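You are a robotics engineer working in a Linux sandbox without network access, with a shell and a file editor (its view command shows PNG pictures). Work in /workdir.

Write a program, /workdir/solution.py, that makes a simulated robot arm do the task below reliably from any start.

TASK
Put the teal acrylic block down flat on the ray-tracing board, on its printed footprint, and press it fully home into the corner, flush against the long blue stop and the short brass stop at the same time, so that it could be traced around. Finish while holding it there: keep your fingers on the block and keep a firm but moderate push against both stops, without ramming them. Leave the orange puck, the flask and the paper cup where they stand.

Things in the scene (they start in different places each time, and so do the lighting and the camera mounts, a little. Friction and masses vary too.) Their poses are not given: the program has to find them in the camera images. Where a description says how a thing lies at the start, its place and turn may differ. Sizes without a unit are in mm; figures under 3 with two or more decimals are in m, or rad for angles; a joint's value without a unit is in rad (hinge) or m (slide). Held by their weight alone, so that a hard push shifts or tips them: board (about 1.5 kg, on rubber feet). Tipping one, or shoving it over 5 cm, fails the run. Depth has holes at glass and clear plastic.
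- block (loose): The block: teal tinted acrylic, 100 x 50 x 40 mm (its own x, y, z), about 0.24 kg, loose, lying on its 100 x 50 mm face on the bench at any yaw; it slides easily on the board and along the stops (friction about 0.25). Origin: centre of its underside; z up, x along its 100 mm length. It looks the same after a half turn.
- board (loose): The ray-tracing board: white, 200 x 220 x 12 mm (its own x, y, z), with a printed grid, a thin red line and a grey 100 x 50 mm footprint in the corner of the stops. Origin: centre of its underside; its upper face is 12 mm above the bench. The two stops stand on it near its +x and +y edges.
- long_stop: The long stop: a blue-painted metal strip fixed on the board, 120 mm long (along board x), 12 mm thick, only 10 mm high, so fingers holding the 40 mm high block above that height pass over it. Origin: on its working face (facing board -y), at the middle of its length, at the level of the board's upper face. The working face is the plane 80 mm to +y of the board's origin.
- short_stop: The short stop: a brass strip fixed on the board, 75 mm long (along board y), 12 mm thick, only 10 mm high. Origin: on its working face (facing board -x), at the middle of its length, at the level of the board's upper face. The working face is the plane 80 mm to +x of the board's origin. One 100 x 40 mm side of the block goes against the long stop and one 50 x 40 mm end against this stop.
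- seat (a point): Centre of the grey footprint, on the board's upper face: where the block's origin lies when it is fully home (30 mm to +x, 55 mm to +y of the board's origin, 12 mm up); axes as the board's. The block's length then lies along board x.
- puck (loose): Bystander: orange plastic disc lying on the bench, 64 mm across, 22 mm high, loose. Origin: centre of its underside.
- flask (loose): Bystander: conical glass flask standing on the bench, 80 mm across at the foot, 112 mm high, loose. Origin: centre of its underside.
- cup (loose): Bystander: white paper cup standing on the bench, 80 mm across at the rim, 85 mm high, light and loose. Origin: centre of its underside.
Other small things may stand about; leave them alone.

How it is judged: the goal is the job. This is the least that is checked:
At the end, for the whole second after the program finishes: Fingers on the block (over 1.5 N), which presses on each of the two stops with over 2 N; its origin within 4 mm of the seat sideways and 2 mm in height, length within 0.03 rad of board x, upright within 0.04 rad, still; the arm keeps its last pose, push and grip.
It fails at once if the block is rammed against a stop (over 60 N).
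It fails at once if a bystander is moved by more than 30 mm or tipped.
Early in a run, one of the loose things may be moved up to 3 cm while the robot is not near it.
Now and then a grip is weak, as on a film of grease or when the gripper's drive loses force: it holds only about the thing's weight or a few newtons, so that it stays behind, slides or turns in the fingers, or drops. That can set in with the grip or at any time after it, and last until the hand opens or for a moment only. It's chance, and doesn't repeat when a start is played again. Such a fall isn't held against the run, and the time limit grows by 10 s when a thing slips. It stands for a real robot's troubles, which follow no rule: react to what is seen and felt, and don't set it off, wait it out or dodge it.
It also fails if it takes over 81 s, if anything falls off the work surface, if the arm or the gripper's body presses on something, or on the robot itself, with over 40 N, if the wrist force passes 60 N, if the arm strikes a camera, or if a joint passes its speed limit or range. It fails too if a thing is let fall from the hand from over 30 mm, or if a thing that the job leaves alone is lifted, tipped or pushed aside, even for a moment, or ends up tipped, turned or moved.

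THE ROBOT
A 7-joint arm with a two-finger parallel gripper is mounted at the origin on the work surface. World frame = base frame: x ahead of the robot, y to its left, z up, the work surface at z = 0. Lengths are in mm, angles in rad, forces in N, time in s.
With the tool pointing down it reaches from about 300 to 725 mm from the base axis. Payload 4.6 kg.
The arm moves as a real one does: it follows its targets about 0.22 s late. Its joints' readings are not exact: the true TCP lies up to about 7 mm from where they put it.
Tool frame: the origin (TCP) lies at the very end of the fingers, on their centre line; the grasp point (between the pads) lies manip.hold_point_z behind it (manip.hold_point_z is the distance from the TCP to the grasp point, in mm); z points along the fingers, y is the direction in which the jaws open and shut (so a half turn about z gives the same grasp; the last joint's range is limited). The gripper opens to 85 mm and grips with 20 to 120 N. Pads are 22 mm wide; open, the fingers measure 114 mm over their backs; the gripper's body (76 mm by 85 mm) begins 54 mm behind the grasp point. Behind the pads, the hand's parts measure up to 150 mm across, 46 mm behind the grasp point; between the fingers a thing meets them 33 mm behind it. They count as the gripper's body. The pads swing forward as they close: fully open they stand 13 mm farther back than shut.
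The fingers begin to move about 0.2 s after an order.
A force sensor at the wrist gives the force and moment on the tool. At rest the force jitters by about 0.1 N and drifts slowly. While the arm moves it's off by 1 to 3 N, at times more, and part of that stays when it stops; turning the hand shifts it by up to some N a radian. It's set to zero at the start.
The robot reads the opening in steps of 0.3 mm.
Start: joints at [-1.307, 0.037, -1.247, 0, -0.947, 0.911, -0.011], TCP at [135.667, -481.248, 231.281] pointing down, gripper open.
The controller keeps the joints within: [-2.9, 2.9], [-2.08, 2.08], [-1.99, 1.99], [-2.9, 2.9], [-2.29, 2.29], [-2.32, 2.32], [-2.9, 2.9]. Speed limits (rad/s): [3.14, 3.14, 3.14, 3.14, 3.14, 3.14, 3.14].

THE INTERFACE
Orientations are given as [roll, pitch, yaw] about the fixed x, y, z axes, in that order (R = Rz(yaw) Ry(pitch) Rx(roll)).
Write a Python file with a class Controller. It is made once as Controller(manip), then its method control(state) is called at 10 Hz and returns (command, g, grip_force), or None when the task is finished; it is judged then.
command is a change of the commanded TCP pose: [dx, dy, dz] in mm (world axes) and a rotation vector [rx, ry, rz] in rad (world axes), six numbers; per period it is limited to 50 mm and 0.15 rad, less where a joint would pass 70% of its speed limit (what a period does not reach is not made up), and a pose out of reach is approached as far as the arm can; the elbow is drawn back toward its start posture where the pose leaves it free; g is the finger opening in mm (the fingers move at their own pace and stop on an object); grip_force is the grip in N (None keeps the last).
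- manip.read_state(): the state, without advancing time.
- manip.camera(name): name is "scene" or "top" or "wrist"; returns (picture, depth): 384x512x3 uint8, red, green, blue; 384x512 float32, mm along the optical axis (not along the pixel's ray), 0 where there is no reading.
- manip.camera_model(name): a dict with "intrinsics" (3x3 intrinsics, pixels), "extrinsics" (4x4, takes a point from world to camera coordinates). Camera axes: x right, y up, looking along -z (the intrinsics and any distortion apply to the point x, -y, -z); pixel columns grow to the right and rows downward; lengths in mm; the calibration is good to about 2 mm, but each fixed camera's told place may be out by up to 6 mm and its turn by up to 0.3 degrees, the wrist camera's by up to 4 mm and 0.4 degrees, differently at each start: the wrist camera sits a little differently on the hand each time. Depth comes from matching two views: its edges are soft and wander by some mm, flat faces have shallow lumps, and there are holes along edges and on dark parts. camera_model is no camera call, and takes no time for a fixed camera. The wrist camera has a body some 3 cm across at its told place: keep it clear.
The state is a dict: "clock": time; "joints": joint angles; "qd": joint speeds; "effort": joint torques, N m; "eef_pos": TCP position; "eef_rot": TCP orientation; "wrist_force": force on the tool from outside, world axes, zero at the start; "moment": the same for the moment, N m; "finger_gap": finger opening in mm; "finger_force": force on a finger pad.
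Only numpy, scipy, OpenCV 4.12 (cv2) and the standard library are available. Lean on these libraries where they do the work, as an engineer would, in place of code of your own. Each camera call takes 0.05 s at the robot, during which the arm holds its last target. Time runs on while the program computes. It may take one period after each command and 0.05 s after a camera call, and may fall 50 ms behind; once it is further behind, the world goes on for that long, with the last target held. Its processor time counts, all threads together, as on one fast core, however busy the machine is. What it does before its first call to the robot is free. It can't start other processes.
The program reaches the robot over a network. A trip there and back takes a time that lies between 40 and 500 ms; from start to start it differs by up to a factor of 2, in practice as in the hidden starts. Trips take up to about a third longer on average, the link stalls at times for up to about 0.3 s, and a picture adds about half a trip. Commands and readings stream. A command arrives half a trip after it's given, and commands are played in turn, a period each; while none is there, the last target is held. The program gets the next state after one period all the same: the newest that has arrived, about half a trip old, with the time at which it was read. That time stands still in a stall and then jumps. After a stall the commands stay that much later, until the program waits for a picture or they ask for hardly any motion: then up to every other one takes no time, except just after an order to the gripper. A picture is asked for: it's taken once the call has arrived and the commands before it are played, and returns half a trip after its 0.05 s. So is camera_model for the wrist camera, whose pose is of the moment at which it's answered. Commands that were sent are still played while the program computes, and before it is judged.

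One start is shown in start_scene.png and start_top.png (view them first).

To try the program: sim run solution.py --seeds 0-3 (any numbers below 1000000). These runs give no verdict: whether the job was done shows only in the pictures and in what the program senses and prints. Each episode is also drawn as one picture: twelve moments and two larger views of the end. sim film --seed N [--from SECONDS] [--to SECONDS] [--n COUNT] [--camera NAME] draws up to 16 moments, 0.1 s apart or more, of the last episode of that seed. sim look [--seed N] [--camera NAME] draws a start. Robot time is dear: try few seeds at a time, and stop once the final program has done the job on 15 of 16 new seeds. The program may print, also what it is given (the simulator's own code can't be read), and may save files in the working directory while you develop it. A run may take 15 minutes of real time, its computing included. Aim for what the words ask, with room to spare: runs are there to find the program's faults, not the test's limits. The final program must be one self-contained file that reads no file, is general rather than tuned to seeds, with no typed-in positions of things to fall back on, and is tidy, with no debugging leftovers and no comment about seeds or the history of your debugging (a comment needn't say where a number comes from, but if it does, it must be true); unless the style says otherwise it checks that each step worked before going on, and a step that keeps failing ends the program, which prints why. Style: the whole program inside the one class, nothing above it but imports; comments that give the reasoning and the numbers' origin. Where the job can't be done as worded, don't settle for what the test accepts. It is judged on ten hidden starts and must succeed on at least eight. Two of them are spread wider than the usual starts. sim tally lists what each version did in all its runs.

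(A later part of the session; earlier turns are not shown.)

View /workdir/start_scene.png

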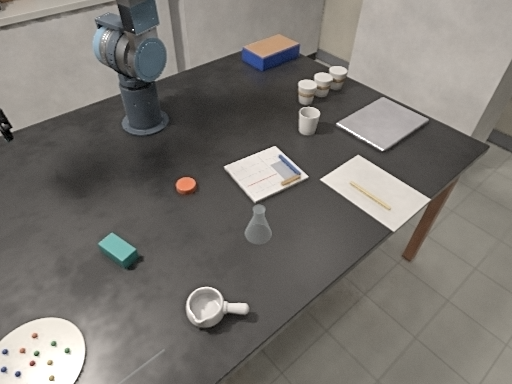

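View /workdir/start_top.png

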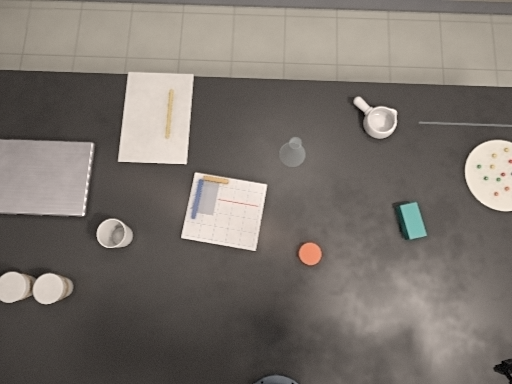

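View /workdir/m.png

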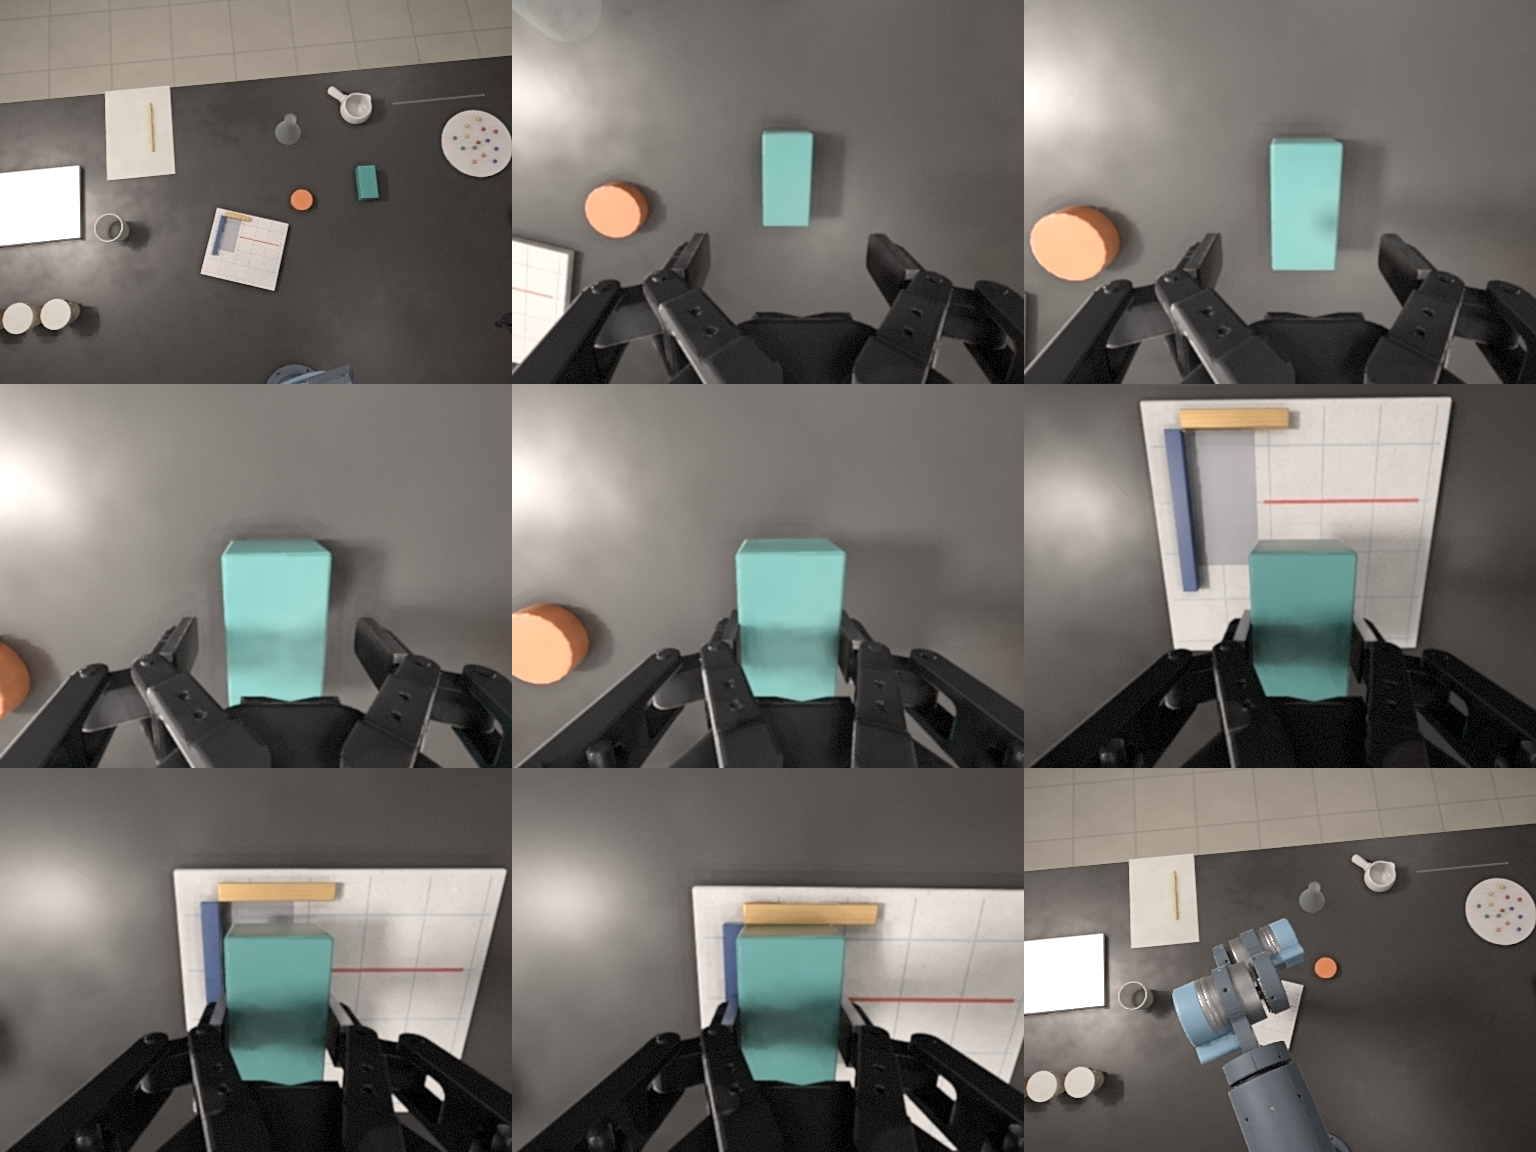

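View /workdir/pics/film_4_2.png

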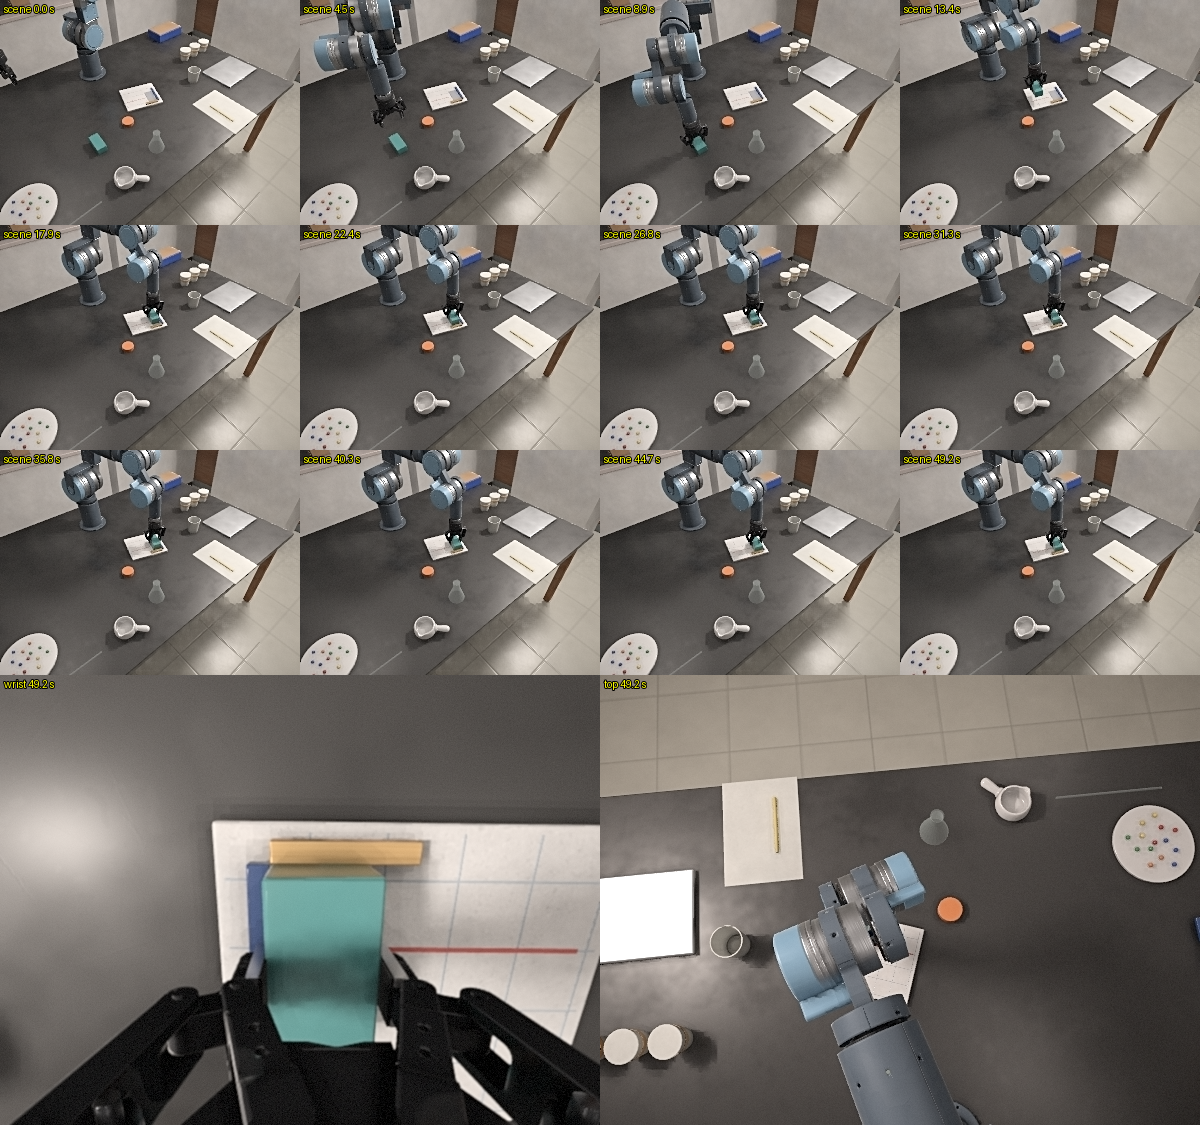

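```bash
cd /workdir; cat > solution.py <<'E'
from types import SimpleNamespace

import cv2
import numpy as np
from scipy.ndimage import gaussian_filter1d
from scipy.optimize import least_squares
from scipy.spatial import cKDTree
from scipy.spatial.transform import Rotation


class Controller:
    """Puts the teal block into the corner of the board's stops and holds it there.

    The top camera gives the rough layout. The wrist camera then measures block and board
    in the same picture, so that the errors of its mount and of the joints cancel. The last
    millimetres are done by force. Every step is checked; when one fails the block is set
    down, found again and gripped anew.

    The job is a generator that yields one command per period. Poses are 4x4 matrices in the
    world frame; units are mm, rad, N and s.
    """

    class Retry(Exception):
        """A step failed in a way that a fresh grip may cure."""

    class GiveUp(Exception):
        """The job cannot go on."""

    PERIOD = 0.1
    ATTEMPTS = 4

    # Sizes from the task description.
    BLOCK = np.array([100.0, 50.0, 40.0])
    BOARD = np.array([200.0, 220.0, 12.0])
    SEAT = np.array([30.0, 55.0, 0.0])   # in the board frame, whose origin here is on its upper face
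    STOP_HEIGHT = 10.0
    # Middle of the long stop's end at the corner: the pictures show that it ends at x = 80.
    STOP_END = np.array([80.0, 86.0, 0.0])
    # Hand over block: the same x, with y and z reversed, so the jaws close across the 50 mm width.
    FLIP = np.diag([1.0, -1.0, -1.0, 1.0])

    # Colours as OpenCV HSV ranges, set wide around what the cameras show.
    TEAL = ((74, 45, 35), (98, 255, 255))
    BLUE = ((102, 32, 35), (128, 255, 255))

    OPENING = 72.0       # 11 mm beside each face: twice what the wrist camera may be out
    GRIP = 60.0          # mid-range, far more than the push needs
    TIP_HEIGHT = 15.0    # TCP over the block's underside: clears the stops despite 4 mm camera error
    HIGH_LOOK = 130.0    # TCP height at which the fingers pass over the 112 mm flask
    CLOSE_LOOK = 62.0    # TCP over the block's underside: fingertips some 20 mm above its top
    # Underside over the bench in transit. A block that slides down leaves the pads (after 21 mm)
    # before it can catch on the puck or a stop (22 mm high), and has too short a fall to topple.
    CARRY_HEIGHT = 48.0
    VIEWPOINT = np.array([-5.0, -10.0, 0.0])   # block's place over the board with both stops in view
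    HOVER = 13.0         # underside over the board for the last look: just above the stops
    STAND_OFF = 3.5      # gap to each stop at touch-down, about twice the vision error

    # Forces on the block along board x, y and downward. In a trial the board slid at about 9 N
    # with only the block's weight on it (friction about 0.55), so the hand also presses down:
    # 8 N raise that to 12 N, against 10 N for 7 N on each stop. Friction under the block and along
    # the other stop (0.25) can take up to 3.5 N of a push; the rest reaches the stop.
    PUSH = np.array([7.0, 7.0, 8.0])
    PUSH_LEAST = np.array([5.0, 5.0, 2.5])
    PUSH_MOST = np.array([11.0, 11.0, 16.0])
    # Force per mm of command in contact, measured on this arm.
    STIFFNESS = np.array([5.0, 6.5, 15.0])

    def __init__(self, manip):
        self.manip = manip
        self.state = None
        self.target = None       # the commanded TCP pose: the sum of all commands sent
        self.opening = self.OPENING
        self.holding = False
        self.mount = None        # wrist camera in the tool frame
        self.board = None
        self.block = None
        self.in_hand = None      # block in the tool frame
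        self.floor = 0.0         # height of what lies under the block
        self.obstacles = np.empty((0, 3))
        self.steps = self.job()

    def control(self, state):
        self.state = state
        command = next(self.steps, None)
        return None if command is None else (command, self.opening, self.GRIP)

    # ------------------------------------------------------------------ the job

    def job(self):
        try:
            self.survey()
            for _ in range(self.ATTEMPTS):
                try:
                    yield from self.pick()
                    yield from self.carry()
                    yield from self.place()
                    return
                except self.Retry as why:
                    print(f"{self.state['clock']:.1f} s: {why}")
                    yield from self.let_go()
            raise self.GiveUp(f"{self.ATTEMPTS} attempts failed")
        except self.GiveUp as why:
            print(f"Giving up: {why}")

    def survey(self):
        """Rough places of block, board and obstacles, while the arm is out of the picture."""
        self.target = self.tool_pose()
        camera = np.linalg.inv(self.manip.camera_model("wrist")["extrinsics"])
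        self.mount = np.linalg.inv(self.target) @ camera
        for name in ("top", "scene"):
            view = self.picture(name)
            self.block, self.board = self.spot_block(view), self.spot_board(view)
            if self.block is not None and self.board is not None:
                self.note_obstacles(view)
                self.block[2, 3] = 0.0
                return
        raise self.GiveUp("the fixed cameras do not show both the block and the board")

    def pick(self):
        """Measure the block from just above it, then grip it across its middle."""
        if self.block is None or np.linalg.norm((self.block - self.target)[:2, 3]) > 40:
            yield from self.find_block()
        # The block may have been moved, so look until the hand is seen to be over it.
        for _ in range(3):
            above = self.hand_over(self.block, self.CLOSE_LOOK)
            yield from self.move(above, 150)
            view = yield from self.look()
            self.block = self.measure_block(view)
            if self.block is None:
                raise self.Retry("the block is not under the hand")
            distance, angle = self.difference(above, self.hand_over(self.block, self.CLOSE_LOOK))
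            if distance < 6 and angle < 0.08:
                break
        else:
            raise self.Retry("the block does not stay under the hand")

        grasp = self.hand_over(self.block, self.tip_height(view))
        yield from self.move(grasp, 80)
        yield from self.arrive()
        self.opening = 0.0
        for _ in range(25):
            yield np.zeros(6)
            if self.state["finger_force"] > 0.5 * self.GRIP or self.state["finger_gap"] < 40:
                break
        yield from self.wait(2)
        if not self.block_between_pads():
            raise self.Retry(f"the fingers closed to {self.state['finger_gap']:.0f} mm")
        self.holding = True
        self.in_hand = np.linalg.inv(grasp) @ self.block
        self.floor = self.block[2, 3]

    def find_block(self):
        """Bring the wrist camera over the block, high enough to clear everything on the bench."""
        if self.block is None:
            yield from self.move(self.raised(self.HIGH_LOOK), 150)
            yield from self.wait(4)
            for name in ("wrist", "scene", "top"):
                self.block = self.spot_block(self.picture(name))
                if self.block is not None:
                    break
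            else:
                raise self.GiveUp("no camera shows the block")
        above = self.hand_over(self.block, 0.0)
        above[2, 3] = self.HIGH_LOOK
        yield from self.move(above, 350)
        view = yield from self.look()
        self.block = self.measure_block(view)
        if self.block is None:
            raise self.Retry("the block is not where it was seen")
        self.note_obstacles(view)

    def carry(self):
        """Lift the block and bring it over the board, unless it lies beside the seat already."""
        seat = self.board @ self.shift(self.SEAT)
        distance, angle = self.difference(self.block, seat)
        if distance < 20 and angle < 0.1:
            return
        height = self.BOARD[2] if self.on_board(self.block[:3, 3]) else 0.0
        lift = self.CARRY_HEIGHT - height
        yield from self.move(self.raised(self.target[2, 3] + lift), 100)
        self.check_hold((yield from self.look()))

        goal = self.hand_for(self.VIEWPOINT)
        goal[2, 3] = self.target[2, 3]
        bends, clear = self.plan_path(self.target[:3, 3], goal[:3, 3])
        if clear:
            yield from self.move(goal, 250, bends)
        else:
            up = self.shift([0, 0, self.HIGH_LOOK - self.CARRY_HEIGHT])
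            for pose in (up @ self.target, up @ goal, goal):
                yield from self.move(pose, 200)

        # The board may have been moved since the survey, so it is looked for afresh.
        view = yield from self.look()
        board = self.spot_board(view)
        self.floor = self.board[2, 3]
        self.update_board(view, self.board if board is None else board)
        self.check_hold(view)

    def place(self):
        """Set the block down just short of the corner, press it home and check the result."""
        beside = self.SEAT - [self.STAND_OFF, self.STAND_OFF, 0]
        yield from self.move(self.hand_for(beside + [0, 0, self.HOVER]), 80)
        view = yield from self.look()
        self.update_board(view, self.board)
        self.check_hold(view)
        # The sensor's offset changes with every large move, so it is taken here, at rest.
        zero = yield from self.mean_wrench(4)
        yield from self.touch_down(self.hand_for(beside), zero)
        yield from self.press(zero)

        view = yield from self.look(0)
        self.update_board(view, self.board)
        block = self.measure_block(view)
        if block is None:
            raise self.Retry("the block is out of sight")
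        error = np.linalg.inv(self.board @ self.shift(self.SEAT)) @ block
        sideways, height = np.linalg.norm(error[:2, 3]), error[2, 3]
        tilt, yaw = np.arccos(min(error[2, 2], 1.0)), self.yaw(error)
        push = self.push((yield from self.mean_wrench(3)) - zero)
        report = (f"{sideways:.1f} mm beside and {height:.1f} mm over the seat, turned {yaw:.3f}, "
                  f"tilted {tilt:.3f}, pushed (x, y, down) with {np.round(push, 1)} N")
        seated = sideways < 3 and abs(height) < 2 and abs(yaw) < 0.02 and tilt < 0.035
        if not seated or (push < self.PUSH_LEAST).any():
            raise self.Retry(f"the block is not home: {report}")
        print(f"{self.state['clock']:.1f} s: the block is home: {report}")

    def let_go(self):
        """Set down whatever is still held and open the hand, ready for a new grip."""
        self.holding = False
        self.block = None
        if self.block_between_pads():
            seat = self.board @ self.shift(self.SEAT)
            if np.linalg.norm((self.target - seat)[:2, 3]) < 20:
                # Away from the stops, so that the next grip cannot squeeze the block against them.
                away = self.board[:3, :3] @ [-6.0, -6.0, 0.0]
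                yield from self.move(self.shift(away) @ self.target, 30)
            self.block = self.measure_block((yield from self.look(3)))
        if self.block is not None:
            depth = self.underside(self.block)[:, 2].min() - self.floor
            if depth > 3:
                yield from self.move(self.raised(self.target[2, 3] - depth + 3), 40)
        if self.block is not None:
            self.block[2, 3] = self.floor
        self.opening = self.OPENING
        yield from self.wait(7)
        if self.block is not None:
            yield from self.move(self.raised(self.floor + self.CLOSE_LOOK), 120)

    # ------------------------------------------------------------------ contact

    def touch_down(self, expected, zero):
        """Lower the block until the board carries it.

        A contact is felt and the arm stopped some 0.6 s late. At 15 N/mm, 4 mm/s keeps even an
        unexpected one under 40 N, and 1 mm/s over the last 1.5 mm ends near the wanted load.
        """
        above = expected.copy()
        above[2, 3] = self.target[2, 3]
        yield from self.move(above, 30)
        while (left := self.target[2, 3] - expected[2, 3]) > -4:
            if self.push(self.wrench() - zero)[2] > 1.5:
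                if left > 3:
                    yield self.command(self.shift([0, 0, 3.0]) @ self.target)
                    raise self.Retry("the block touched down early")
                return
            yield from self.nudge([0, 0, 4.0 if left > 1.5 else 1.0])
        raise self.Retry("the block did not touch down")

    def press(self, zero):
        """Slide into the corner and build up the push, each direction under its own force control."""
        start = self.target[:3, 3].copy()
        # Where the hand has to stop: a push that has not built up by then is giving way, either in
        # the grip or under the board. It allows for the vision error, the spring and 1 mm stiction.
        limit = np.array([self.STAND_OFF + 5, self.STAND_OFF + 5, 3.0])
        push = self.push(self.wrench() - zero)
        calm = 0
        for tick in range(140):
            push += 0.6 * (self.push(self.wrench() - zero) - push)
            travel = (self.target[:3, 3] - start) @ self.board[:3, :3] * [1, 1, -1]
            # Close the error in 2 s, about three times the loop's delay, so as not to overshoot.
            speed = (self.PUSH - push) / self.STIFFNESS / 2.0
            short = (push < 0.9 * self.PUSH) & (travel < limit)
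            speed = np.where(short, np.maximum(speed, 1.5 / self.STIFFNESS), 0.0)
            # Up to this force the block is only sliding on the board and along the other stop.
            sliding = push[:2] < 1.2 + 0.2 * (max(push[2], 0) + np.maximum(push[1::-1], 0))
            speed[:2] = np.where(short[:2] & sliding, 1.1, speed[:2])
            speed = np.where(push > self.PUSH_MOST, -0.6, speed)
            calm = 0 if speed.any() else calm + 1
            if calm == 7:
                break
            yield from self.nudge(speed)
        if (push < self.PUSH_LEAST).any():
            raise self.Retry(f"the push gives way at {np.round(push, 1)} N (x, y, down)")

    def nudge(self, speed):
        """One period at a speed along board x, y and downward; a pause follows if the link stalls."""
        step = self.board[:3, :3] @ (np.multiply(speed, [1, 1, -1]) * self.PERIOD)
        clock = self.state["clock"]
        yield self.command(self.shift(step) @ self.target)
        while self.state["clock"] == clock:
            yield np.zeros(6)

    def wrench(self):
        return np.r_[self.state["wrist_force"], self.state["moment"]]

    def mean_wrench(self, periods):
        readings = []
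        for _ in range(periods):
            yield np.zeros(6)
            readings.append(self.wrench())
        return np.mean(readings, axis=0)

    def push(self, wrench):
        """What the block exerts along board x, y and downward, from the reaction at the wrist."""
        return wrench[:3] @ self.board[:3, :3] * [-1, -1, 1]

    def block_between_pads(self):
        return abs(self.state["finger_gap"] - self.BLOCK[1]) < 4

    def check_hold(self, view):
        """Measure the block in the hand; a shift since the last look means that the grip is weak."""
        block = self.measure_block(view)
        if block is None or not self.block_between_pads():
            raise self.Retry("the block has left the hand")
        seen = np.linalg.inv(view.tool) @ block
        # The pads centre the block in y as they close, so only x, z and the pitch tell of a slip.
        slide = np.linalg.norm((seen - self.in_hand)[[0, 2], 3])
        pitch = abs(np.arcsin(seen[2, 0]))
        if slide > 3.5 or pitch > 0.03:
            raise self.Retry(f"the block has slid {slide:.1f} mm and turned {pitch:.2f} in the hand")
        # The depth's lumps make the measured tilt less certain than the grip itself.
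        self.in_hand = self.FLIP @ self.level(self.FLIP @ seen)

    # ------------------------------------------------------------------ motion

    def command(self, pose):
        if self.holding and not self.block_between_pads():
            raise self.Retry("the block has left the hand")
        turn = Rotation.from_matrix(pose[:3, :3] @ self.target[:3, :3].T).as_rotvec()
        step = pose[:3, 3] - self.target[:3, 3]
        self.target = pose
        return np.r_[step, turn]

    def move(self, goal, speed, bends=None):
        """Smooth move with the given top speed: straight, or along a Bezier curve."""
        start = self.target
        a, b = start[:3, 3], goal[:3, 3]
        corners = np.linspace(a, b, 4) if bends is None else np.array([a, *bends, b])
        length = np.linalg.norm(np.diff(self.bezier(corners, np.linspace(0, 1, 20)), axis=0), axis=1).sum()
        # Turn the way that keeps the last joint within its range, which is not always the shorter.
        spin = self.joint_yaw(goal) - self.joint_yaw(start)
        tilt = Rotation.from_matrix(start[:3, :3].T @ self.turn(-spin)[:3, :3] @ goal[:3, :3]).as_rotvec()
        # A cosine profile peaks at pi/2 times its mean; 1.2 rad/s is within the 0.15 rad a period.
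        duration = np.pi / 2 * max(length / speed, (abs(spin) + np.linalg.norm(tilt)) / 1.2)
        count = max(3, int(np.ceil(duration / self.PERIOD)))
        for share in (1 - np.cos(np.pi * np.arange(1, count + 1) / count)) / 2:
            pose = self.turn(share * spin) @ start
            pose[:3, :3] = pose[:3, :3] @ Rotation.from_rotvec(share * tilt).as_matrix()
            pose[:3, 3] = self.bezier(corners, share)
            yield self.command(pose)

    def wait(self, periods):
        for _ in range(periods):
            yield self.command(self.target)

    def arrive(self):
        """Wait until the readings show the hand at its target."""
        for _ in range(20):
            if self.difference(self.tool_pose(), self.target)[0] < 2:
                return
            yield from self.wait(1)
        raise self.GiveUp("the hand does not reach its target")

    def plan_path(self, start, goal):
        """Inner Bezier points of a path round the obstacles, and whether it clears the tall ones.

        Even low things are avoided, since a block that slips would fall on them. The wanted
        distance is the block's half diagonal (56) plus the 30 mm a thing may have been moved.
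        """
        along = goal - start
        across = np.cross([0, 0, 1], along) / max(np.linalg.norm(along), 1.0)
        offsets = np.arange(-280, 281, 40)
        corners = np.array([[start, start + along / 4 + i * across, goal - along / 4 + j * across, goal]
                            for i in offsets for j in offsets])
        paths = self.bezier(corners, np.linspace(0, 1, 25))[..., :2]
        tall = self.obstacles[:, 2] > self.CARRY_HEIGHT - 18
        to_any, to_tall = (cKDTree(points[:, :2]).query(paths, distance_upper_bound=130)[0]
                           for points in (self.obstacles, self.obstacles[tall]))
        radius = np.linalg.norm(paths, axis=2)
        out_of_reach = np.maximum(330 - radius, 0) + np.maximum(radius - 690, 0)
        penalty = np.maximum(95 - to_any, 0) + 3 * np.maximum(120 - to_tall, 0) + 3 * out_of_reach
        steps = np.linalg.norm(np.diff(paths, axis=1), axis=2)
        best = (steps * (1 + (penalty[:, 1:] / 15) ** 2)).sum(axis=1).argmin()
        return corners[best, 1:3], to_tall[best, 3:-3].min() > 86

    def hand_over(self, block, height):
        """Tool pose over the block's middle: upright, unless the block leans on something."""
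        base = block if block[2, 2] < np.cos(0.04) else self.level(block)
        return base @ self.shift([0, 0, height]) @ self.FLIP

    def hand_for(self, place):
        """Tool pose that puts the held block level and square at a place in the board frame."""
        block = self.level(self.board @ self.shift(place))
        return block @ np.linalg.inv(self.in_hand)

    def raised(self, height):
        pose = self.target.copy()
        pose[2, 3] = height
        return pose

    def tip_height(self, view):
        """Grip higher than usual if something, such as the puck, lies where a finger comes down."""
        x, y, z = self.local(self.block, view.points[view.valid]).T
        # Pads 22 mm wide, backs 15 mm behind them, 6 mm to spare; y > 32 leaves out the block's soft edge.
        under = (abs(x) < 17) & (abs(y) > 32) & (abs(y) < self.OPENING / 2 + 21) & (z > 5) & (z < 30)
        top = np.percentile(z[under], 80) if under.sum() > 60 else 0.0
        return np.clip(top + 4, self.TIP_HEIGHT, 27.0)

    # ------------------------------------------------------------------ vision

    def look(self, settle=4):
        """Wrist picture, once the arm has caught up with its target (it follows 0.22 s late)."""
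        yield from self.wait(settle)
        return self.picture("wrist")

    def picture(self, name):
        """A picture with the world point of every pixel."""
        rgb, depth = self.manip.camera(name)
        self.state = self.manip.read_state()
        tool = self.tool_pose()
        if name == "wrist":
            lens, camera = self.wrist_lens, tool @ self.mount
        else:
            model = self.manip.camera_model(name)
            lens, camera = model["intrinsics"], np.linalg.inv(model["extrinsics"])
        rows, cols = np.indices(depth.shape, dtype=np.float32)
        rays = np.dstack([(cols - lens[0, 2]) / lens[0, 0], (lens[1, 2] - rows) / lens[1, 1], -np.ones_like(rows)])
        rays = (rays.reshape(-1, 3) @ camera[:3, :3].T).reshape(rays.shape)
        return SimpleNamespace(rgb=rgb, hsv=cv2.cvtColor(rgb, cv2.COLOR_RGB2HSV), depth=depth, valid=depth > 0,
                               lens=lens, camera=camera, tool=tool, rays=rays,
                               points=camera[:3, 3] + rays * depth[..., None])

    def blobs(self, view, colour, low, high):
        """Masks of the largest patches of a colour between two heights and within the arm's reach."""
        mask = cv2.inRange(view.hsv, *colour) > 0
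        x, y, z = view.points[mask].T
        mask[mask] = ~view.valid[mask] | ((z > low) & (z < high) & (np.hypot(x, y) < 820))
        count, labels, stats, _ = cv2.connectedComponentsWithStats(mask.astype(np.uint8))
        for label in sorted(range(1, count), key=lambda i: -stats[i, cv2.CC_STAT_AREA])[:5]:
            blob = labels == label
            if (blob & view.valid).sum() >= 40:
                yield blob

    def block_blob(self, view):
        for blob in self.blobs(view, self.TEAL, -5, 220):
            _, (length, width), _ = self.rectangle(view.points[blob & view.valid])
            if 55 < length < 150 and width > 25:
                return blob
        return None

    def spot_block(self, view):
        """Rough pose of the block from any camera, or None."""
        blob = self.block_blob(view)
        if blob is None:
            return None
        centre, _, yaw = self.rectangle(view.points[blob & view.valid])
        return self.shift([*centre, 0.0]) @ self.turn(self.half_turn(yaw, self.bearing(centre)))

    def measure_block(self, view):
        """Pose of the block from a wrist picture, or None: tilt and height from depth, the rest from edges."""
        blob = self.block_blob(view)
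        if blob is None:
            return None
        inner = (cv2.erode(blob.astype(np.uint8), np.ones((9, 9), np.uint8)) > 0) & view.valid
        if inner.sum() < 300:
            return None
        face = self.fit_plane(view.points[inner])
        points = self.local(face, view.points[blob & view.valid])
        centre, (length, width), yaw = self.rectangle(points[abs(points[:, 2]) < 2.5])
        if length > 85 and width < 43:
            raise self.GiveUp("the block has toppled onto a narrow face")
        # The hand may hide the near end, never the one under the camera: measure from that.
        face = face @ self.shift([*centre, 0.0]) @ self.turn(self.half_turn(yaw, self.yaw(view.tool)))
        face = face @ self.shift([min(length - self.BLOCK[0], 0) / 2, 0, 0])
        for reach in (4.0, 2.0):
            face, _ = self.snap(view, face, self.BLOCK[:2], reach)
        return face @ self.shift([0, 0, -self.BLOCK[2]])

    def spot_board(self, view):
        """Rough pose of the board, or None: a blue strip with a raised, pale board on the right side of it."""
        sample = view.valid & (view.hsv[..., 1] < 50) & (view.hsv[..., 2] > 110)
        pale = view.points[::2, ::2][sample[::2, ::2]]
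        best, most = None, 100
        for blob in self.blobs(view, self.BLUE, 3, 40):
            strip = view.points[blob & view.valid]
            centre, (length, width), yaw = self.rectangle(strip)
            if not (50 < length < 145 and width < 30):
                continue
            top = np.percentile(strip[:, 2], 70) - self.STOP_HEIGHT
            for heading in (yaw, yaw + np.pi):
                board = (self.shift([*centre, top]) @ self.turn(heading)
                         @ self.shift([length / 2, 0, 0] - self.STOP_END))
                inside = (abs(self.local(board, pale)) < [90, 100, 6]).all(axis=1).sum()
                if inside > most:
                    best, most = board, inside
        return best

    def update_board(self, view, guess):
        """Refine the board's pose in a wrist picture: its plane from depth, the rest from its outline."""
        points = view.points[::3, ::3][view.valid[::3, ::3]]
        x, y, z = self.local(guess, points).T
        face = (abs(x + 8) < 80) & (abs(y + 14) < 84) & (abs(z) < 9)   # inside the stops and the edges
        if face.sum() < 300:
            raise self.Retry("the board is not under the hand")
        plane = self.fit_plane(points[face])
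        origin = self.local(plane, guess[:3, 3]) * [1, 1, 0]
        board = plane @ self.shift(origin) @ self.turn(self.yaw(guess))
        for reach in (10.0, 3.0):
            board, found = self.snap(view, board, self.BOARD[:2], reach)
        if min(found) < 8:
            raise self.Retry("the board's edges are not where they were expected")
        self.board = board
        self.floor = (board @ self.shift(self.SEAT))[2, 3]

    def snap(self, view, face, size, reach):
        """Slide and turn a rectangle in its plane onto the picture's edges.

        The strongest change of colour is sought across the outline, within reach mm. Returns the
        new pose and how many points of the ends and of the sides agree with it.
        """
        along = np.linspace(-0.42, 0.42, 30)[:, None]
        outward = np.array([[1, 0], [-1, 0], [0, 1], [0, -1]])
        points = np.vstack([(n / 2 + along * n[::-1]) * size for n in outward])
        normals = np.repeat(outward, len(along), axis=0)
        step = 0.2
        offsets = np.arange(-reach - 1, reach + 1, step)
        probes = points[:, None] + offsets[:, None] * normals[:, None]
        seen = self.local(view.camera, probes @ face[:3, :2].T + face[:3, 3])
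        distance = -seen[..., 2]
        cols = (view.lens[0, 2] + view.lens[0, 0] * seen[..., 0] / distance).astype(np.float32)
        rows = (view.lens[1, 2] - view.lens[1, 1] * seen[..., 1] / distance).astype(np.float32)
        colour = cv2.remap(view.rgb.astype(np.float32), cols, rows, cv2.INTER_LINEAR)
        depth = cv2.remap(view.depth, cols, rows, cv2.INTER_NEAREST)
        change = np.linalg.norm(gaussian_filter1d(colour, 0.5 / step, axis=1, order=1), axis=2) / step
        # Leave out what lies outside the picture or behind the hand.
        in_picture = (cols > 0) & (cols < view.depth.shape[1] - 1) & (rows > 0) & (rows < view.depth.shape[0] - 1)
        hidden = (depth > 0) & (depth < distance - 16)
        use = in_picture.all(axis=1) & ~hidden.any(axis=1) & (change.max(axis=1) > 8)
        if not use.any():
            return face, (0, 0)
        points, normals, found = points[use], normals[use], offsets[change[use].argmax(axis=1)]
        slope = np.c_[normals, points[:, 0] * normals[:, 1] - points[:, 1] * normals[:, 0]]
        fix = np.zeros(3)
        for loss in ("soft_l1", "cauchy"):
            fix = least_squares(lambda q: slope @ q - found, fix, jac=lambda q: slope.copy(), loss=loss,
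                                f_scale=0.7, x_scale=[1, 1, 0.01]).x
        agree = abs(slope @ fix - found) < 1.5
        return face @ self.shift([*fix[:2], 0.0]) @ self.turn(fix[2]), abs(normals[agree]).sum(axis=0)

    def note_obstacles(self, view):
        """Remember what stands on the bench, other than block and board, as x, y and height."""
        near = view.valid & (abs(view.points[..., 2]) < 10)
        bench = self.fit_plane(view.points[::4, ::4][near[::4, ::4]])
        height = self.local(bench, view.points)[..., 2]
        square = np.ones((5, 5), np.uint8)
        # Above 125 mm there is only the robot itself.
        raised = (view.valid & (height > 15) & (height < 125)).astype(np.uint8)
        raised = cv2.morphologyEx(raised, cv2.MORPH_OPEN, square[:3, :3]) > 0
        # Glass leaves a large hole in the depth: take it for something tall, where its rays meet the bench.
        glass = cv2.morphologyEx((~view.valid).astype(np.uint8), cv2.MORPH_OPEN, square, iterations=2) > 0
        rays = view.rays[glass]
        feet = view.camera[:3, 3] - rays * view.camera[2, 3] / rays[:, 2:]
        things = np.vstack([np.c_[view.points[raised][:, :2], height[raised]], feet * [1, 1, 0] + [0, 0, 120]])
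        on_block = (abs(self.local(self.block, things)[:, :2]) < self.BLOCK[:2] / 2 + 12).all(axis=1)
        on_hand = np.linalg.norm(things - view.tool[:3, 3], axis=1) < 60
        things = things[~on_block & ~on_hand & ~self.on_board(things)]
        self.obstacles = np.vstack([self.obstacles, np.unique(np.round(things / 8), axis=0) * 8])

    # ------------------------------------------------------------------ geometry

    def tool_pose(self):
        pose = self.shift(self.state["eef_pos"])
        pose[:3, :3] = Rotation.from_euler("xyz", self.state["eef_rot"]).as_matrix()
        return pose

    def on_board(self, points):
        return (abs(self.local(self.board, points)[..., :2]) < self.BOARD[:2] / 2).all(axis=-1)

    def underside(self, block):
        corners = np.array([[1, 1], [1, -1], [-1, 1], [-1, -1]]) * self.BLOCK[:2] / 2
        return corners @ block[:3, :2].T + block[:3, 3]

    def level(self, pose):
        return self.shift(pose[:3, 3]) @ self.turn(self.yaw(pose))

    def joint_yaw(self, pose):
        """Yaw, counted from the direction of the arm, where the last joint is in mid-range."""
        bearing = self.bearing(pose[:2, 3])
        return bearing + (self.yaw(pose) - bearing + np.pi) % (2 * np.pi) - np.pi

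    def fit_plane(self, points):
        """Frame on the plane through most of the points, with x close to the world's."""
        points = points[::max(1, len(points) // 3000)]
        centre = points.mean(axis=0)
        terms = np.c_[points[:, :2] - centre[:2], np.ones(len(points))]
        keep = np.ones(len(points), bool)
        for _ in range(5):
            fit = np.linalg.lstsq(terms[keep], points[keep, 2], rcond=None)[0]
            miss = abs(terms @ fit - points[:, 2])
            keep = miss <= 3 * np.median(miss)
        plane = self.shift([*centre[:2], fit[2]])
        plane[:3, :3] = Rotation.align_vectors([[-fit[0], -fit[1], 1]], [[0, 0, 1]])[0].as_matrix()
        return plane

    @staticmethod
    def rectangle(points):
        """Centre, (length, width) and direction of the smallest rectangle round points, seen from above."""
        centre, (a, b), degrees = cv2.minAreaRect(points[:, :2].astype(np.float32))
        return np.array(centre), (max(a, b), min(a, b)), np.radians(degrees + (90 if b > a else 0))

    @staticmethod
    def bezier(corners, share):
        weights = np.stack([(1 - share) ** 3, 3 * share * (1 - share) ** 2,
                            3 * share ** 2 * (1 - share), share ** 3], axis=-1)
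        return weights @ corners

    @staticmethod
    def difference(a, b):
        """Distance and angle between two poses."""
        return np.linalg.norm((a - b)[:3, 3]), Rotation.from_matrix(a[:3, :3].T @ b[:3, :3]).magnitude()

    @staticmethod
    def local(pose, points):
        return (points - pose[:3, 3]) @ pose[:3, :3]

    @staticmethod
    def shift(vector):
        pose = np.eye(4)
        pose[:3, 3] = vector
        return pose

    @staticmethod
    def turn(yaw):
        pose = np.eye(4)
        pose[:2, :2] = [[np.cos(yaw), -np.sin(yaw)], [np.sin(yaw), np.cos(yaw)]]
        return pose

    @staticmethod
    def yaw(pose):
        return np.arctan2(pose[1, 0], pose[0, 0])

    @staticmethod
    def bearing(place):
        return np.arctan2(place[1], place[0])

    @staticmethod
    def half_turn(yaw, near):
        """Of yaw and yaw + pi, the one closer to near."""
        return near + (yaw - near + np.pi / 2) % np.pi - np.pi / 2
E
python3 - <<'E'
s=open('/workdir/solution.py').read()
s=s.replace('''        camera = np.linalg.inv(self.manip.camera_model("wrist")["extrinsics"])
        self.mount = np.linalg.inv(self.target) @ camera
''','''        # Asking for the wrist camera's pose costs a trip, so it is asked once and then carried along.
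        model = self.manip.camera_model("wrist")
        self.wrist_lens = model["intrinsics"]
        self.mount = np.linalg.inv(model["extrinsics"] @ self.target)
''').replace('''        self.mount = None        # wrist camera in the tool frame
''','''        self.mount = None        # wrist camera in the tool frame
        self.wrist_lens = None
''')
open('/workdir/solution.py','w').write(s)
E
cat > off.py <<'E'
import pickle,glob,numpy as np,cv2,time
from solution import Controller as C
np.set_printoptions(precision=3,suppress=True,linewidth=200)
class M:
    def camera(s,n): return s.p[1],s.p[2]
    def camera_model(s,n): return s.p[3]
    def read_state(s): return s.p[4]
def draw(v,pose,size,z,im):
    c=np.array([[1,1],[1,-1],[-1,-1],[-1,1]])*size/2; P=np.c_[c,[z]*4]@pose[:3,:3].T+pose[:3,3]
    q=C.local(v.camera,P);u=np.c_[v.lens[0,2]+v.lens[0,0]*q[:,0]/-q[:,2],v.lens[1,2]-v.lens[1,1]*q[:,1]/-q[:,2]]
    cv2.polylines(im,[np.round(u*16).astype(int)],True,(0,0,255),1,cv2.LINE_AA,4)
def fmt(T): return f'{T[:3,3]} yaw {C.yaw(T):.4f} n {T[:2,2]}'
if __name__=='__main__':
  log,pics=pickle.load(open(sorted(glob.glob('d/q_*'))[-1],'rb'))
  m=M();c=C(m);ims=[]
  for i,p in enumerate(pics):
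    m.p=p;c.state=p[4]
    if p[0]=='wrist': c.wrist_lens=p[3]['intrinsics'];c.mount=np.linalg.inv(p[3]['extrinsics']@c.tool_pose())
    t=time.process_time();v=c.picture(p[0]);im=v.rgb[...,::-1].copy()
    b=c.spot_block(v) if p[0]!='wrist' else c.measure_block(v)
    if b is not None: draw(v,b,c.BLOCK[:2],40,im);print(i,'block',fmt(b),'\n   hand',fmt(c.FLIP@np.linalg.inv(v.tool)@b))
    B=c.spot_board(v)
    if B is not None: print('  spot',fmt(B))
    if i==0:c.block,c.board=b,B;c.note_obstacles(v);draw(v,B,c.BOARD[:2],0,im)
    if i in(5,6,7):
        c.update_board(v,B if i==5 else c.board);print('  board',fmt(c.board));draw(v,c.board,c.BOARD[:2],0,im);draw(v,c.board@c.shift(c.SEAT),c.BLOCK[:2],0,im)
        print('  rel',fmt(np.linalg.inv(c.board@c.shift(c.SEAT))@b))
    print('  t',time.process_time()-t);ims.append(im)
  cv2.imwrite('m.png',np.vstack([np.hstack(ims[i:i+3]) for i in (0,3,6)]))
  t=time.process_time();print(len(c.obstacles),c.plan_path(np.array([590,-290,60.]),np.array([450,130,60.])),time.process_time()-t)
E
OMP_NUM_THREADS=1 OPENBLAS_NUM_THREADS=1 python3 off.py
```

View /workdir/m.png

```text
0 block [ 597.35  -293.888    0.   ] yaw -0.0668 n [0. 0.] 
   hand [ -54.75   495.15  -231.158] yaw 1.2292 n [-0.001  0.   ]
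  spot [430.852  99.488  14.886] yaw -0.3112 n [0. 0.]
  t 0.19198166100000003
1 block [ 588.362 -291.335    4.051] yaw -0.0444 n [-0.011  0.012] 
   hand [   0.661   -8.075 -166.22 ] yaw 0.0020 n [-0.011  0.011]
  t 0.10121120400000017
2 block [ 587.464 -290.765    3.5  ] yaw -0.0472 n [-0.012  0.011] 
   hand [ -0.772  -7.564 -82.171] yaw -0.0010 n [-0.011  0.01 ]
  t 0.10957040400000007
3 block [ 586.743 -290.309    3.662] yaw -0.0420 n [-0.011  0.009] 
   hand [ -5.746   0.641 -15.118] yaw 0.0156 n [-0.01   0.008]
  t 0.09047113500000004
4 block [ 586.987 -290.719   53.858] yaw -0.0510 n [-0.011  0.009] 
   hand [ -4.965   0.116 -14.584] yaw 0.0066 n [-0.011  0.009]
  t 0.07682032499999991
5 block [400.58  143.55   70.514] yaw -0.3472 n [-0.01   0.014] 
   hand [ -6.017   0.19  -14.673] yaw -0.0136 n [-0.013  0.01 ]
  spot [438.705 128.65   16.283] yaw -0.3261 n [0. 0.]
  board [439.384 128.669  15.569] yaw -0.3232 n [-0.014 -0.   ]
  rel [-70.818 -52.961  55.46 ] yaw -0.0240 n [-0.001  0.015]
  t 0.1275402259999998
6 block [470.954 165.107  40.989] yaw -0.3298 n [-0.009  0.013] 
   hand [ -5.764  -0.015 -14.781] yaw -0.0058 n [-0.012  0.01 ]
  spot [440.587 126.088  15.799] yaw -0.3000 n [0. 0.]
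  board [440.174 128.542  14.794] yaw -0.3240 n [-0.012  0.001]
  rel [-12.149 -10.453  25.837] yaw -0.0059 n [-0.001  0.013]
  t 0.13127344500000016
7 block [499.337 168.322  16.414] yaw -0.3201 n [-0.005  0.014] 
   hand [ -5.651  -0.178 -14.687] yaw 0.0034 n [-0.012  0.009]
Traceback (most recent call last):
  File "/workdir/off.py", line 26, in <module>
    c.update_board(v,B if i==5 else c.board);print('  board',fmt(c.board));draw(v,c.board,c.BOARD[:2],0,im);draw(v,c.board@c.shift(c.SEAT),c.BLOCK[:2],0,im)
    ~~~~~~~~~~~~~~^^^^^^^^^^^^^^^^^^^^^^^^^^
  File "/workdir/solution.py", line 525, in update_board
    raise self.Retry("the board's edges are not where they were expected")
solution.Controller.Retry: the board's edges are not where they were expected
```

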